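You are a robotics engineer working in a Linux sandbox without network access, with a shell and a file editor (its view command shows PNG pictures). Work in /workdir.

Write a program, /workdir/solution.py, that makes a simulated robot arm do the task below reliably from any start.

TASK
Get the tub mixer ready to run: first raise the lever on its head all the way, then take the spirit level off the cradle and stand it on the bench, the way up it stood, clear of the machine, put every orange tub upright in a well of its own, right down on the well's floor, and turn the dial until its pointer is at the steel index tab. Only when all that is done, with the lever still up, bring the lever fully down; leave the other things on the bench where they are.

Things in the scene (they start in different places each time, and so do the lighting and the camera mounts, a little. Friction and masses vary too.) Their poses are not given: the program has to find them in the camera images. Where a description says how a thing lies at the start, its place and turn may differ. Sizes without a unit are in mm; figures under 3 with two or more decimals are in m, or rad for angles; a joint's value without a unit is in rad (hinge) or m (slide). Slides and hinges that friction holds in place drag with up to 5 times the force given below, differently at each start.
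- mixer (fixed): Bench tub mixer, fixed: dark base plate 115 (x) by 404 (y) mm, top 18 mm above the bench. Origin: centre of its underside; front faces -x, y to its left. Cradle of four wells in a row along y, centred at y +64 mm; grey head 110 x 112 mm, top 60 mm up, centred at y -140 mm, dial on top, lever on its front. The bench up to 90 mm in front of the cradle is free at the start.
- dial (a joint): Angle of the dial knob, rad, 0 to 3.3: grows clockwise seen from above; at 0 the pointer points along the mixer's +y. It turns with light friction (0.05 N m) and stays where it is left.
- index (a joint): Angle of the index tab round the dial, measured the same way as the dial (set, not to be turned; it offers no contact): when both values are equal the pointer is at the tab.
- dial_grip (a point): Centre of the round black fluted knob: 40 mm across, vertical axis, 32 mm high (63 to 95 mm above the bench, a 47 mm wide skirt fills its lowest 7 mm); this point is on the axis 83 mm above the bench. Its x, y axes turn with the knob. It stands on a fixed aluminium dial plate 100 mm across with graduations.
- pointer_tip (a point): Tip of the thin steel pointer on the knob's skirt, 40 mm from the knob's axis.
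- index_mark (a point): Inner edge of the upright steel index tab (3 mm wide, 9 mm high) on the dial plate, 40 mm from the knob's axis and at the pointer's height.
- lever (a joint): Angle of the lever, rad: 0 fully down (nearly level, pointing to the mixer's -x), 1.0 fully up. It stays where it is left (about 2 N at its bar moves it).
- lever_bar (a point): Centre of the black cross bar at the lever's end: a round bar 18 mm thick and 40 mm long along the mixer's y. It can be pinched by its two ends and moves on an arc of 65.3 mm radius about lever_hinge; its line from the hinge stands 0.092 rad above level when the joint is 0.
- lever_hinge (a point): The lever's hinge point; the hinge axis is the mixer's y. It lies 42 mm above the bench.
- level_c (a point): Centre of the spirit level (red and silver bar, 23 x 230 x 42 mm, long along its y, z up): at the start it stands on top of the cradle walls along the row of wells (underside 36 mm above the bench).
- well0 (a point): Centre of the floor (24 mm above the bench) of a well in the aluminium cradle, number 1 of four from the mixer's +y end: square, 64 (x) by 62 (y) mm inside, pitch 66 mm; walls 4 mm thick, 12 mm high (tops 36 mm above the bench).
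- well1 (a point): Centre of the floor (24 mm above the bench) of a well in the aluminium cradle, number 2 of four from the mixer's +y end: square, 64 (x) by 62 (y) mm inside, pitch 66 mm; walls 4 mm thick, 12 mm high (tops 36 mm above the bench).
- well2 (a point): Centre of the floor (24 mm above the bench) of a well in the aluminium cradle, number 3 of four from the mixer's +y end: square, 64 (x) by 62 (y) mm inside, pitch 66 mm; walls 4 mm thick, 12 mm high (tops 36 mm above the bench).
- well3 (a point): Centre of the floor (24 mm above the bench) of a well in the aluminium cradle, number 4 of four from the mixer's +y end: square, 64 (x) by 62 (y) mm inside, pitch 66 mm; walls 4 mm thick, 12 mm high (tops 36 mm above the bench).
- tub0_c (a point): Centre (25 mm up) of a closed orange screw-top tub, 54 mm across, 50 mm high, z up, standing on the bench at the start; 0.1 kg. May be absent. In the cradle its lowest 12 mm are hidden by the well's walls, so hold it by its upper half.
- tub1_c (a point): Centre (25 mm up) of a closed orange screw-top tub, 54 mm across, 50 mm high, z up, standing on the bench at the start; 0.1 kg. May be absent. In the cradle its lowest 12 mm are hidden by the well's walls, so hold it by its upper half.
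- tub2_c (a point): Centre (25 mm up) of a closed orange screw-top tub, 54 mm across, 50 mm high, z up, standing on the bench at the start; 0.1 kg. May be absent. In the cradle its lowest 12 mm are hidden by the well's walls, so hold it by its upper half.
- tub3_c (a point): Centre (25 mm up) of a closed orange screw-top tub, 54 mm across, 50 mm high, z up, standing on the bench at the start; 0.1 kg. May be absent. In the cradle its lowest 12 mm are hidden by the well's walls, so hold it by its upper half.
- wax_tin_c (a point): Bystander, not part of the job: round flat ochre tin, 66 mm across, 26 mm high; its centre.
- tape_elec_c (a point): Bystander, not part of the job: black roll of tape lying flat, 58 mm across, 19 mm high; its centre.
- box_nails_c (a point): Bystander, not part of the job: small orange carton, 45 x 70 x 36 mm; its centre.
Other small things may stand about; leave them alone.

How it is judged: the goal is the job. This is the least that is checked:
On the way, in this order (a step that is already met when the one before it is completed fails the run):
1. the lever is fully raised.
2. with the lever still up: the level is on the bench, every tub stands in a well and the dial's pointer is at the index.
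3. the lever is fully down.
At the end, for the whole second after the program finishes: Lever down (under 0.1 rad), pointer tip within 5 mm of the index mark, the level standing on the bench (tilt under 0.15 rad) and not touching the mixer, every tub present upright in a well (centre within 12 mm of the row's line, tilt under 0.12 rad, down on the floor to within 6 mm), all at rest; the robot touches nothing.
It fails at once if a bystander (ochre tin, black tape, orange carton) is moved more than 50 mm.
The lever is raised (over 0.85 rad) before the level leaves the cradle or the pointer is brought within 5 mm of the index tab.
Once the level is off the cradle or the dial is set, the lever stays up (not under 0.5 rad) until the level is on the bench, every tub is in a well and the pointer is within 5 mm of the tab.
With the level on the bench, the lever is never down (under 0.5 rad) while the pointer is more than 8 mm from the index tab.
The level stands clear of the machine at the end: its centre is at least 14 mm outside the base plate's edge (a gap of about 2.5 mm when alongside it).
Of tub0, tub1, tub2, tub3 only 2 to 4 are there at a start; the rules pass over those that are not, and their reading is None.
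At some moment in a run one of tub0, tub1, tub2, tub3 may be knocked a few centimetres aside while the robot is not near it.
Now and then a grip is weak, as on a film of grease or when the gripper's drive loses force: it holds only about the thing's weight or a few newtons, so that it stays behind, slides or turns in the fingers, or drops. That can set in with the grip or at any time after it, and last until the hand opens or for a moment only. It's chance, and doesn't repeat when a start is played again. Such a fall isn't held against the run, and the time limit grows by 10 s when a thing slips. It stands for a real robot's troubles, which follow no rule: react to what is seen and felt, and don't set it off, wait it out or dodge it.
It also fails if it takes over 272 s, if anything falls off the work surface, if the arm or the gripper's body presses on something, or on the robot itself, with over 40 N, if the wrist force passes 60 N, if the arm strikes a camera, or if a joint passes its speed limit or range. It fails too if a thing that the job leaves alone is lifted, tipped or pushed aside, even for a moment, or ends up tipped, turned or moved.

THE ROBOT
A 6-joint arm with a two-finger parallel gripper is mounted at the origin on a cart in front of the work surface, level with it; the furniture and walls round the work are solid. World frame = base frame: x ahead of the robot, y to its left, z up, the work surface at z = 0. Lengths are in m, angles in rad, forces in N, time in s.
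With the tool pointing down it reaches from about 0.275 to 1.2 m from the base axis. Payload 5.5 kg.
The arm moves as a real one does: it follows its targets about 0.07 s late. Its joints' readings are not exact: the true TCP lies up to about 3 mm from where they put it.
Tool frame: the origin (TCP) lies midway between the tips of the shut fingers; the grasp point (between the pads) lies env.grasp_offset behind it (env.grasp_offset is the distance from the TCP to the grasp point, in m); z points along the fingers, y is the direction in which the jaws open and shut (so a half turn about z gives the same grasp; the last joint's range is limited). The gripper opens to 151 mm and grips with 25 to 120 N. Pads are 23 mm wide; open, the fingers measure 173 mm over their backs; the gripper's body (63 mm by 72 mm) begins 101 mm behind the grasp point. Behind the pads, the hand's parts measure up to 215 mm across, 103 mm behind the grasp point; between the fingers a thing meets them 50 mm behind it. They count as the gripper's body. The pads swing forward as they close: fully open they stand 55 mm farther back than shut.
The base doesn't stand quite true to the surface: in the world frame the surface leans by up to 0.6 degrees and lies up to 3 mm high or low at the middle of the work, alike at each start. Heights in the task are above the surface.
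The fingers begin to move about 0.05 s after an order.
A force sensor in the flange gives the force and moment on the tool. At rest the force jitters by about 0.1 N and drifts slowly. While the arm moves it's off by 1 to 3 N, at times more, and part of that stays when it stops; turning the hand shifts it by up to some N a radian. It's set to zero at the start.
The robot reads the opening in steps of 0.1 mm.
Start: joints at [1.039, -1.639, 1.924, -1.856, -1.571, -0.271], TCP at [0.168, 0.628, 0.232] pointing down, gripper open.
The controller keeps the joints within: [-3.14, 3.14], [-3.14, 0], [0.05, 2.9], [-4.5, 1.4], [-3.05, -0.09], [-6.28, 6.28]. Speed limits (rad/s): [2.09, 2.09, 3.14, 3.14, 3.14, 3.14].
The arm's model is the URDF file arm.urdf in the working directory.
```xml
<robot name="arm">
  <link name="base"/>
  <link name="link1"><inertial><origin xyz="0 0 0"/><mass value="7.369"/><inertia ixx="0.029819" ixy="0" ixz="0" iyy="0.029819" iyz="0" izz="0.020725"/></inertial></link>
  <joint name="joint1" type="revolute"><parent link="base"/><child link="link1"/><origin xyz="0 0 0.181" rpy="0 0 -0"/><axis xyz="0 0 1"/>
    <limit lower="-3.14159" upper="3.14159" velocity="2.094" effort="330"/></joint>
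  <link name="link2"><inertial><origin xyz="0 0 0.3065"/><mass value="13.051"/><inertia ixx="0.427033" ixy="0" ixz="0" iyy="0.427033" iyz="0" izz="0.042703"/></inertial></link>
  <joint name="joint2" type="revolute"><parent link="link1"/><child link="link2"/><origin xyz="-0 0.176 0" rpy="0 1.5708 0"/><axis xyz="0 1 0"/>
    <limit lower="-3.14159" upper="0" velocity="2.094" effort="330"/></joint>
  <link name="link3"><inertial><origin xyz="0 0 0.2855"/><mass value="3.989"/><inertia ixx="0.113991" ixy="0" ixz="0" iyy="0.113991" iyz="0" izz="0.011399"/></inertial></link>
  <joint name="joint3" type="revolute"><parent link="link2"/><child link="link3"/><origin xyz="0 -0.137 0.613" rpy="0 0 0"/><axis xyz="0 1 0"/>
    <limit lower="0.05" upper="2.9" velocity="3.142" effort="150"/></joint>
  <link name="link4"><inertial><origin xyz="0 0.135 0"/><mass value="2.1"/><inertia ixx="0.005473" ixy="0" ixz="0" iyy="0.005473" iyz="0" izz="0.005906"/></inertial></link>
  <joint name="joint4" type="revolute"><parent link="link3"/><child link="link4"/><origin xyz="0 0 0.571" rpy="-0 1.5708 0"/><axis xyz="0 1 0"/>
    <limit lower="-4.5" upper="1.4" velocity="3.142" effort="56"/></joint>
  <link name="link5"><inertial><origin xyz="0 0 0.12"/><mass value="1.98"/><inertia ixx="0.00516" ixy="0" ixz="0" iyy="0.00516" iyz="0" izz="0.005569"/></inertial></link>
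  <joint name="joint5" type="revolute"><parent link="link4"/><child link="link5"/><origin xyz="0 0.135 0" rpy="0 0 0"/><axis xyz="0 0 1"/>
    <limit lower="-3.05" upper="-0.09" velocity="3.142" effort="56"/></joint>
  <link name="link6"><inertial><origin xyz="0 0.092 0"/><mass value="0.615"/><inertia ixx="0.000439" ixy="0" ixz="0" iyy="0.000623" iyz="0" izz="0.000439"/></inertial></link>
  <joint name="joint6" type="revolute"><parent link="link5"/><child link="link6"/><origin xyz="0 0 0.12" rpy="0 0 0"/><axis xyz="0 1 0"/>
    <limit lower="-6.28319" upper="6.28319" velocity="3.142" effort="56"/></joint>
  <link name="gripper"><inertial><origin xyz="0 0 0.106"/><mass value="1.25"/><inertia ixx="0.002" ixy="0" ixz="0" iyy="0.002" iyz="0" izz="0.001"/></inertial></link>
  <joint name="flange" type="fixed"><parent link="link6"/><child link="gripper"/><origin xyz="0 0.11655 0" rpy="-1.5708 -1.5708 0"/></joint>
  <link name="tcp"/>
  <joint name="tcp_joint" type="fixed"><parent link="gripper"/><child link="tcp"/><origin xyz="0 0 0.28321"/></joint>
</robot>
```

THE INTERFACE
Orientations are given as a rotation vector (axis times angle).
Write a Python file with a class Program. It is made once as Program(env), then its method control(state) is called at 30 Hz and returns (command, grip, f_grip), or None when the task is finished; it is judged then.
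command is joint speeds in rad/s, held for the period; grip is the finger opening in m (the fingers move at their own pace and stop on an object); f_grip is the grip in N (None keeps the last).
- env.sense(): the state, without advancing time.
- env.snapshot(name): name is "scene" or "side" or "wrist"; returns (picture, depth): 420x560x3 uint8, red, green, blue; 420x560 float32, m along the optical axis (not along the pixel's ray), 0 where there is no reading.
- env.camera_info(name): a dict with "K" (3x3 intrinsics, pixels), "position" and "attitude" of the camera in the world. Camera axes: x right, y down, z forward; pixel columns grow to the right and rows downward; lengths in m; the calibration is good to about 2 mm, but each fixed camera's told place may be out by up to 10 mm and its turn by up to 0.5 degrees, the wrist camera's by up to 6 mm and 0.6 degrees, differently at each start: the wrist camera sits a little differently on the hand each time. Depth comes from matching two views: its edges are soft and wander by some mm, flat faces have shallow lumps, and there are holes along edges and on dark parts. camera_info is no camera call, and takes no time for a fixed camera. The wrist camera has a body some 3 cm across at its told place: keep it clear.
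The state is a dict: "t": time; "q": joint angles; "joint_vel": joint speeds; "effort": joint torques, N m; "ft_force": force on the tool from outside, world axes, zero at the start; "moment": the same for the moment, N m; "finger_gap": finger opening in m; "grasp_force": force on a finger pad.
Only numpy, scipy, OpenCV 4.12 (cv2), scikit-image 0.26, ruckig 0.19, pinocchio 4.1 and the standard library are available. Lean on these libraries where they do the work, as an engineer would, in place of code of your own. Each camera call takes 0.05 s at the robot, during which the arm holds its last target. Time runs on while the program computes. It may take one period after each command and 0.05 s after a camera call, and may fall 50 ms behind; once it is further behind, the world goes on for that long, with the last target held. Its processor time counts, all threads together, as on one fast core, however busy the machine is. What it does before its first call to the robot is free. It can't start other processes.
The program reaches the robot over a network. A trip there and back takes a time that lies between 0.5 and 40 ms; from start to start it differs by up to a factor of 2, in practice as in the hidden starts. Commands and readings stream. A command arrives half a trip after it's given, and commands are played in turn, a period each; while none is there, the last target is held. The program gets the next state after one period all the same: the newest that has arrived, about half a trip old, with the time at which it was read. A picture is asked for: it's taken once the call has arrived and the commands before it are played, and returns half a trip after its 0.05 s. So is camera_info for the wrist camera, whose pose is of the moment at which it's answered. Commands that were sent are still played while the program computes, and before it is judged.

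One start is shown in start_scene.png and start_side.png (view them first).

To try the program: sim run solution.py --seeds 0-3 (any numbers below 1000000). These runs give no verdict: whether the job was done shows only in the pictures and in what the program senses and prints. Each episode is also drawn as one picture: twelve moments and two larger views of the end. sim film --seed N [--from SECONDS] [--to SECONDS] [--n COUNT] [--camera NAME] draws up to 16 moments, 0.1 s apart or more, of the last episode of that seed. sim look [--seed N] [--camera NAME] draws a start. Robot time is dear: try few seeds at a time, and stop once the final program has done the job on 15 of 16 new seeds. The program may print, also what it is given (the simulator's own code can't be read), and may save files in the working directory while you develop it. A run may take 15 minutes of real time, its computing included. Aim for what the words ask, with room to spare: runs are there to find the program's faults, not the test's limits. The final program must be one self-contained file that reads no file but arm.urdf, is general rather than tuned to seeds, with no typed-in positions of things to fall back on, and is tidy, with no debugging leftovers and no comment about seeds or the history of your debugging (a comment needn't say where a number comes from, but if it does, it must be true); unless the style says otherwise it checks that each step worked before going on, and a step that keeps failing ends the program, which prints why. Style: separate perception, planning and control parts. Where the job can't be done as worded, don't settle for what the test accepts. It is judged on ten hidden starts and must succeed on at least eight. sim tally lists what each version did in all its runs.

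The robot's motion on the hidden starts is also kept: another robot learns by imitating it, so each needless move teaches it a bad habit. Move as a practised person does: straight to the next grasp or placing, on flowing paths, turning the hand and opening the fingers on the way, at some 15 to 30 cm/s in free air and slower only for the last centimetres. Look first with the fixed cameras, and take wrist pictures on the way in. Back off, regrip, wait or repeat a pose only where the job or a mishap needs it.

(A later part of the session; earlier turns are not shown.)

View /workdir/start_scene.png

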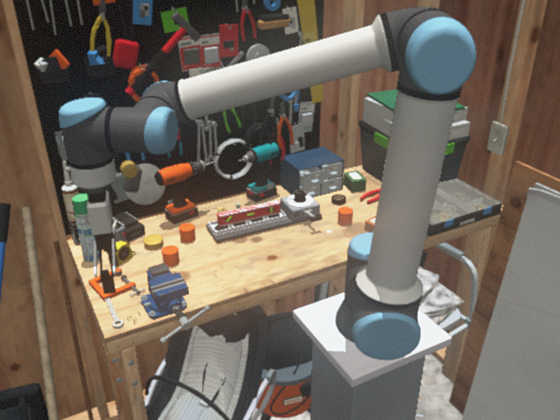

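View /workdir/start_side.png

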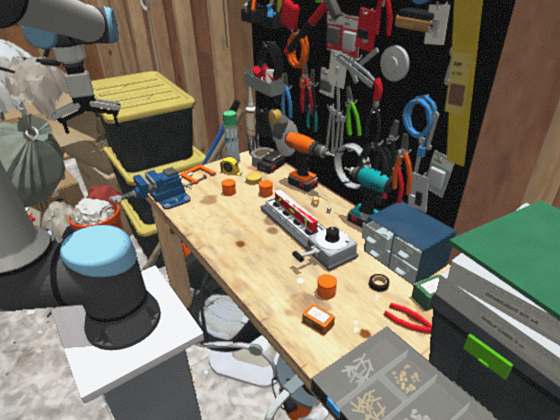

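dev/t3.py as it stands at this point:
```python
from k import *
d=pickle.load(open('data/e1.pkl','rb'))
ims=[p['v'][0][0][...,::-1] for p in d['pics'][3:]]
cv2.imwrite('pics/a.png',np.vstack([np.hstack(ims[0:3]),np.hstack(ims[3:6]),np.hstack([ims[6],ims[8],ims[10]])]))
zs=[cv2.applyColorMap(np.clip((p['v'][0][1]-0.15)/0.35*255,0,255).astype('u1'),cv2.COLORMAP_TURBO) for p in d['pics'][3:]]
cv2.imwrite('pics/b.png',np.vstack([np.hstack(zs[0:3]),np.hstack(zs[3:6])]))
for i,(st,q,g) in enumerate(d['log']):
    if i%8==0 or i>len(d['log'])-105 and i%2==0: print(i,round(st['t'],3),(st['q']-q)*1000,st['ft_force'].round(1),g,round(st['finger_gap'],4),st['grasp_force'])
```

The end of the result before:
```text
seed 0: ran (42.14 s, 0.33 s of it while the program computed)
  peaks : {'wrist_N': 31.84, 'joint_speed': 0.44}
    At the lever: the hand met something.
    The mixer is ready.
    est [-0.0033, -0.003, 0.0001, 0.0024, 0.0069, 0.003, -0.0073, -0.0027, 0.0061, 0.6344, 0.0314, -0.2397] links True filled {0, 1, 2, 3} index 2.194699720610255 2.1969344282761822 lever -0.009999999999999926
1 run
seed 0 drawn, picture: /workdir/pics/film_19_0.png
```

View /workdir/pics/film_19_0.png

```bash
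cd /workdir; cat > dev/lg.py <<'E'
import sys,pickle,numpy as np,cv2
np.set_printoptions(precision=1,suppress=True,linewidth=170)
d=pickle.load(open(f'data/r{sys.argv[1]}.pkl','rb'));L=d['log']
if len(sys.argv)>3:
    for st,p,m,g,ph in L:
        if float(sys.argv[2])<=st['t']<=float(sys.argv[3]): print(f"{st['t']:.2f}",p[:3]*1000,round(p[3],2),(p-m)[:3]*1000,st['ft_force'],round(st['finger_gap']*1000,1),round(st['grasp_force'],1),ph)
else:
    i0=0
    for i in range(1,len(L)+1):
        if i==len(L) or L[i][4]!=L[i0][4]:
            F=np.array([l[0]['ft_force'] for l in L[i0:i]]);st,p,m,g,ph=L[i-1]
            print(f"{L[i0][0]['t']:.2f}",ph,p[:3]*1000,round(p[3],2),'zmax',round(max(l[1][2] for l in L[i0:i])*1000),'F',F[np.linalg.norm(F,axis=1).argmax()],round(st['finger_gap']*1000,1));i0=i
    ims=[]
    for p in d['pics']:
        if p['n']=='wrist':
            im=cv2.resize(p['rgb'][...,::-1],(373,280),interpolation=3);cv2.putText(im,f"{p['st']['t']:.1f} "+p['ph'].split('/')[-2],(3,275),0,.5,(0,255,0),1);ims.append(im)
    ims+= [ims[0]*0]*(-len(ims)%5)
    cv2.imwrite('pics/a.png',np.vstack([np.hstack(ims[i:i+5]) for i in range(0,len(ims),5)]))
E
python dev/lg.py 0
```

View /workdir/pics/a.png

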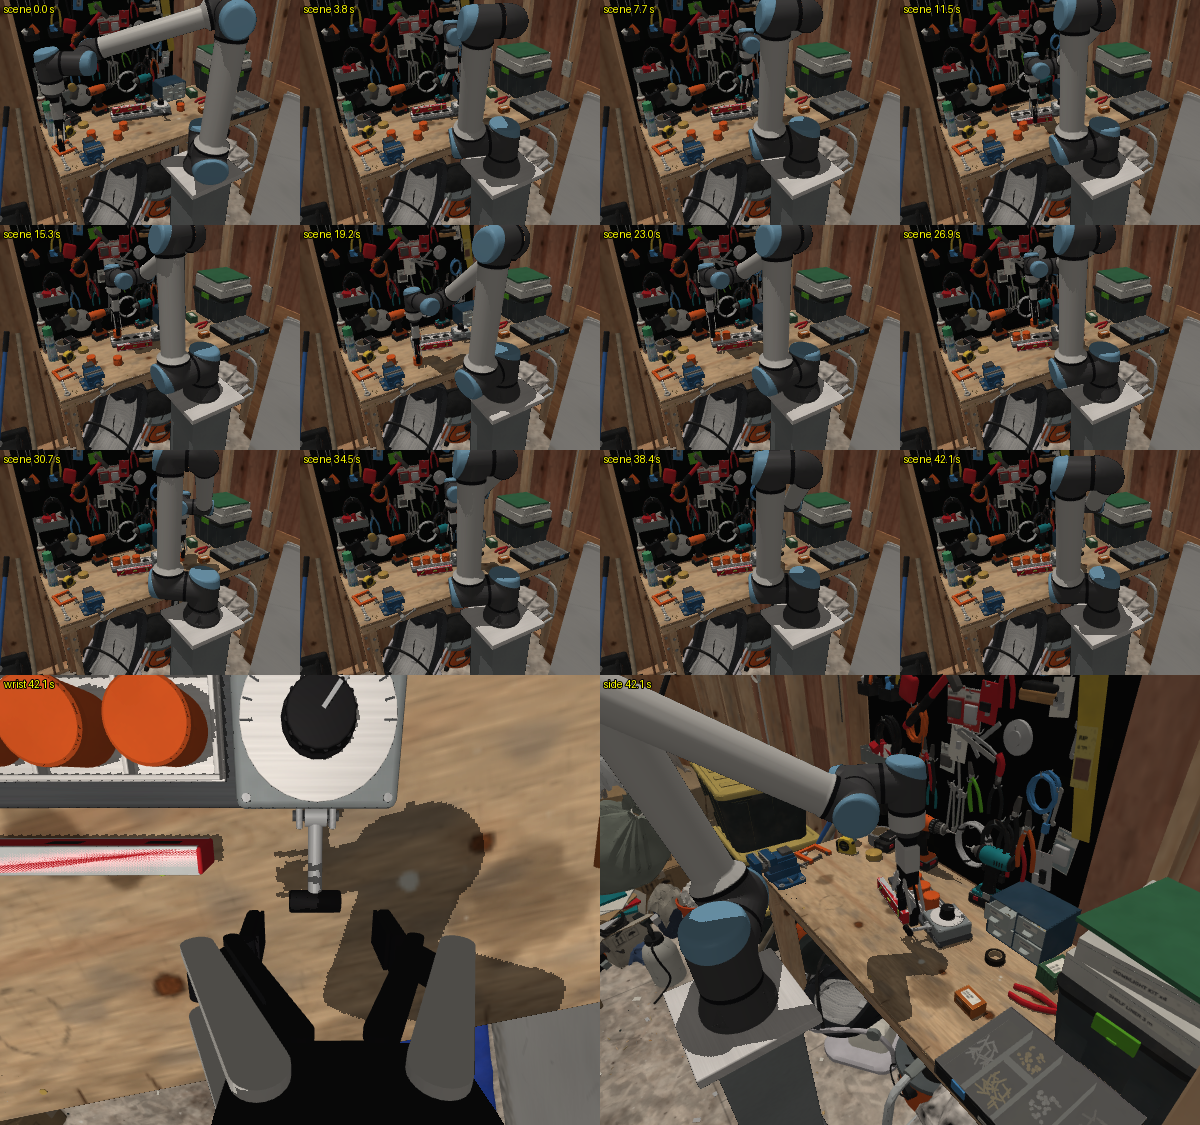

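```text
0.00 inspect_mixer/hover/travel/follow [545.4  -8.  190. ] -0.24 zmax 232 F [ 5.3 -9.4 -0.4] 70.0
3.57 inspect_mixer/hover/look/hold [545.4  -8.  190. ] -0.24 zmax 190 F [ 4.8 -7.6 -0.3] 70.0
3.60 swing_lever/travel/follow [479.7 -74.3  34.2] -0.24 zmax 188 F [ 5.9 -7.9  0.5] 70.0
4.75 swing_lever/grip [479.7 -74.3  34.2] -0.24 zmax 34 F [ 0.5 -0.9  9.5] 38.7
5.08 swing_lever/follow [516.9 -83.4  86.2] -0.24 zmax 86 F [ 14.8  -8.2 -20.9] 38.5
6.32 swing_lever/release [516.9 -83.4  86.2] -0.24 zmax 86 F [-17.6   1.7  12.7] 60.9
6.55 move_level/hover/travel/follow [657.6 104.1 125. ] 1.35 zmax 139 F [ 3.6 -9.1  1.3] 48.0
8.57 move_level/hover/look/hold [657.6 104.1 125. ] 1.35 zmax 125 F [-0.2  0.4 -0.5] 48.0
8.61 move_level/travel/follow [658.  105.5  53.6] 1.35 zmax 124 F [-0.8 -0.6  2.7] 48.0
9.32 move_level/grip [658.  105.5  53.6] 1.35 zmax 54 F [-0.3 -0.3  5.5] 21.5
9.62 move_level/follow [658.  105.5  65.6] 1.35 zmax 66 F [-0.9  0.2 -4.3] 21.5
9.96 move_level/look/hold [658.  105.5  65.6] 1.35 zmax 66 F [-0.7 -0.4 -2. ] 21.5
9.99 move_level/touch_down/follow [557.3 116.1  17.1] 1.33 zmax 67 F [-7.7  0.1 23.8] 21.5
11.18 move_level/release [557.3 116.1  17.1] 1.33 zmax 17 F [-6.4  0.1 25.6] 38.4
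11.38 load_tub/close_in_on_tub/hover/travel/follow [524.7 207.9 110.5] 2.53 zmax 110 F [-7.5 -2.6 -0.5] 76.0
12.87 load_tub/close_in_on_tub/hover/look/hold [524.7 207.9 110.5] 2.53 zmax 110 F [-6.9 -2.9  0.1] 76.0
12.90 load_tub/travel/follow [523.  207.8  20.1] 2.53 zmax 110 F [-7.8 -2.2 -1.4] 76.0
13.75 load_tub/grip [523.  207.8  20.1] 2.53 zmax 20 F [-6.2 -2.5  4.3] 52.1
14.05 load_tub/set_tub_down/follow [673.1 189.7  78.6] 1.33 zmax 97 F [-8.  -2.2 -2.4] 52.1
15.55 load_tub/set_tub_down/look/hold [673.1 189.7  78.6] 1.33 zmax 79 F [ 0.1 -0.7 -1.9] 52.1
15.58 load_tub/set_tub_down/touch_down/follow [672.6 189.8  45. ] 1.33 zmax 78 F [-1.9  0.3 14.8] 52.1
16.27 load_tub/release [672.6 189.8  45. ] 1.33 zmax 45 F [-2.5 -0.1 19.6] 63.8
16.43 load_tub/close_in_on_tub/hover/travel/follow [444.1 278.1 109.7] 1.33 zmax 110 F [ 2.8 -0.7  1.1] 76.0
18.02 load_tub/close_in_on_tub/hover/look/hold [444.1 278.1 109.7] 1.33 zmax 110 F [-0.9  0.4 -0. ] 76.0
18.05 load_tub/travel/follow [443.9 279.1  19.9] 1.33 zmax 109 F [-0.9  0.1  2.4] 76.0
18.98 load_tub/grip [443.9 279.1  19.9] 1.33 zmax 20 F [0.6 0.5 4. ] 52.1
19.28 load_tub/set_tub_down/follow [657.5 125.6  78.5] 1.33 zmax 134 F [0.4 0.4 3.9] 52.1
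21.05 load_tub/set_tub_down/look/hold [657.5 125.6  78.5] 1.33 zmax 78 F [-0.5  0.1 -1.3] 52.1
21.08 load_tub/set_tub_down/touch_down/follow [657.5 126.   44.8] 1.33 zmax 78 F [-1.6  0.8 15. ] 52.1
21.83 load_tub/release [657.5 126.   44.8] 1.33 zmax 45 F [-2.  1. 20.] 63.8
22.00 load_tub/close_in_on_tub/hover/travel/follow [526.4 412.  109.3] 1.33 zmax 109 F [-2.9  1.8  0.4] 76.0
23.85 load_tub/close_in_on_tub/hover/look/hold [526.4 412.  109.3] 1.33 zmax 109 F [-0.1  0.7 -0.4] 76.0
23.88 load_tub/travel/follow [527.2 413.   20.7] 1.33 zmax 109 F [-0.4 -0.2  3.5] 76.0
24.79 load_tub/grip [527.2 413.   20.7] 1.33 zmax 21 F [0.2 0.2 3.1] 52.1
25.09 load_tub/set_tub_down/follow [641.8  61.5  78.6] 1.33 zmax 158 F [-1.7  3.2 -1.8] 52.1
27.29 load_tub/set_tub_down/look/hold [641.8  61.5  78.6] 1.33 zmax 79 F [ 0.2  0.3 -2. ] 52.1
27.32 load_tub/set_tub_down/touch_down/follow [640.7  60.9  44.8] 1.33 zmax 78 F [-6.3  0.7 17.9] 52.1
28.01 load_tub/release [640.7  60.9  44.8] 1.33 zmax 45 F [-2.7  0.6 18.6] 63.8
28.18 load_tub/close_in_on_tub/hover/travel/follow [ 551.9 -231.8  110. ] 1.33 zmax 117 F [-1.1  2.5 -1.3] 76.0
29.99 load_tub/close_in_on_tub/hover/look/hold [ 551.9 -231.8  110. ] 1.33 zmax 110 F [-0.4  0.3 -0.3] 76.0
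30.02 load_tub/travel/follow [ 551.9 -232.9   20.4] 1.33 zmax 110 F [0.2 0.3 2. ] 76.0
30.88 load_tub/grip [ 551.9 -232.9   20.4] 1.33 zmax 20 F [ 0.1 -0.1  4.4] 52.1
31.18 load_tub/set_tub_down/follow [626.1  -2.6  78.5] 1.33 zmax 133 F [0.1 0.  4.2] 52.1
32.88 load_tub/set_tub_down/look/hold [626.1  -2.6  78.5] 1.33 zmax 78 F [-0.8  0.  -2.3] 52.1
32.91 load_tub/set_tub_down/touch_down/follow [625.7  -2.7  44.9] 1.33 zmax 78 F [-2.   0.7  5.1] 52.1
33.60 load_tub/release [625.7  -2.7  44.9] 1.33 zmax 45 F [-1.7  0.7 15.7] 63.8
33.77 set_dial/travel/follow [ 601.2 -104.6   73.5] 1.44 zmax 131 F [-1.2 -1.5  2.4] 60.0
35.22 set_dial/grip [ 601.2 -104.6   73.5] 1.44 zmax 73 F [ 8.6  0.6 10.4] 37.2
35.52 set_dial/follow [ 601.2 -104.6   73.5] -0.24 zmax 73 F [-4.2  1.8 16.9] 37.2
37.18 set_dial/look/hold [ 601.2 -104.6   73.5] -0.24 zmax 73 F [-3.9  1.8 16.7] 37.2
37.22 set_dial/release [ 601.2 -104.6   73.5] -0.24 zmax 73 F [-3.8  1.5 16.8] 48.8
37.43 swing_lever/travel/follow [511.8 -82.8  83.7] -0.24 zmax 84 F [ 7.5 -7.9 -0. ] 70.0
38.36 swing_lever/grip [511.8 -82.7  83.7] -0.24 zmax 84 F [-5.4  9.4 23.2] 38.8
38.69 swing_lever/follow [479.2 -74.   29.4] -0.24 zmax 84 F [-9.4  1.5 28. ] 38.8
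39.92 swing_lever/release [479.2 -74.   29.4] -0.24 zmax 29 F [-10.8   2.4  31.1] 61.2
40.16 follow [479.2 -74.   89.4] -0.24 zmax 89 F [ 4.9 -8.3  0.7] 70.0
40.84  [479.2 -74.   89.4] -0.24 zmax 89 F [ 4.4 -6.8  0.3] 70.0
```

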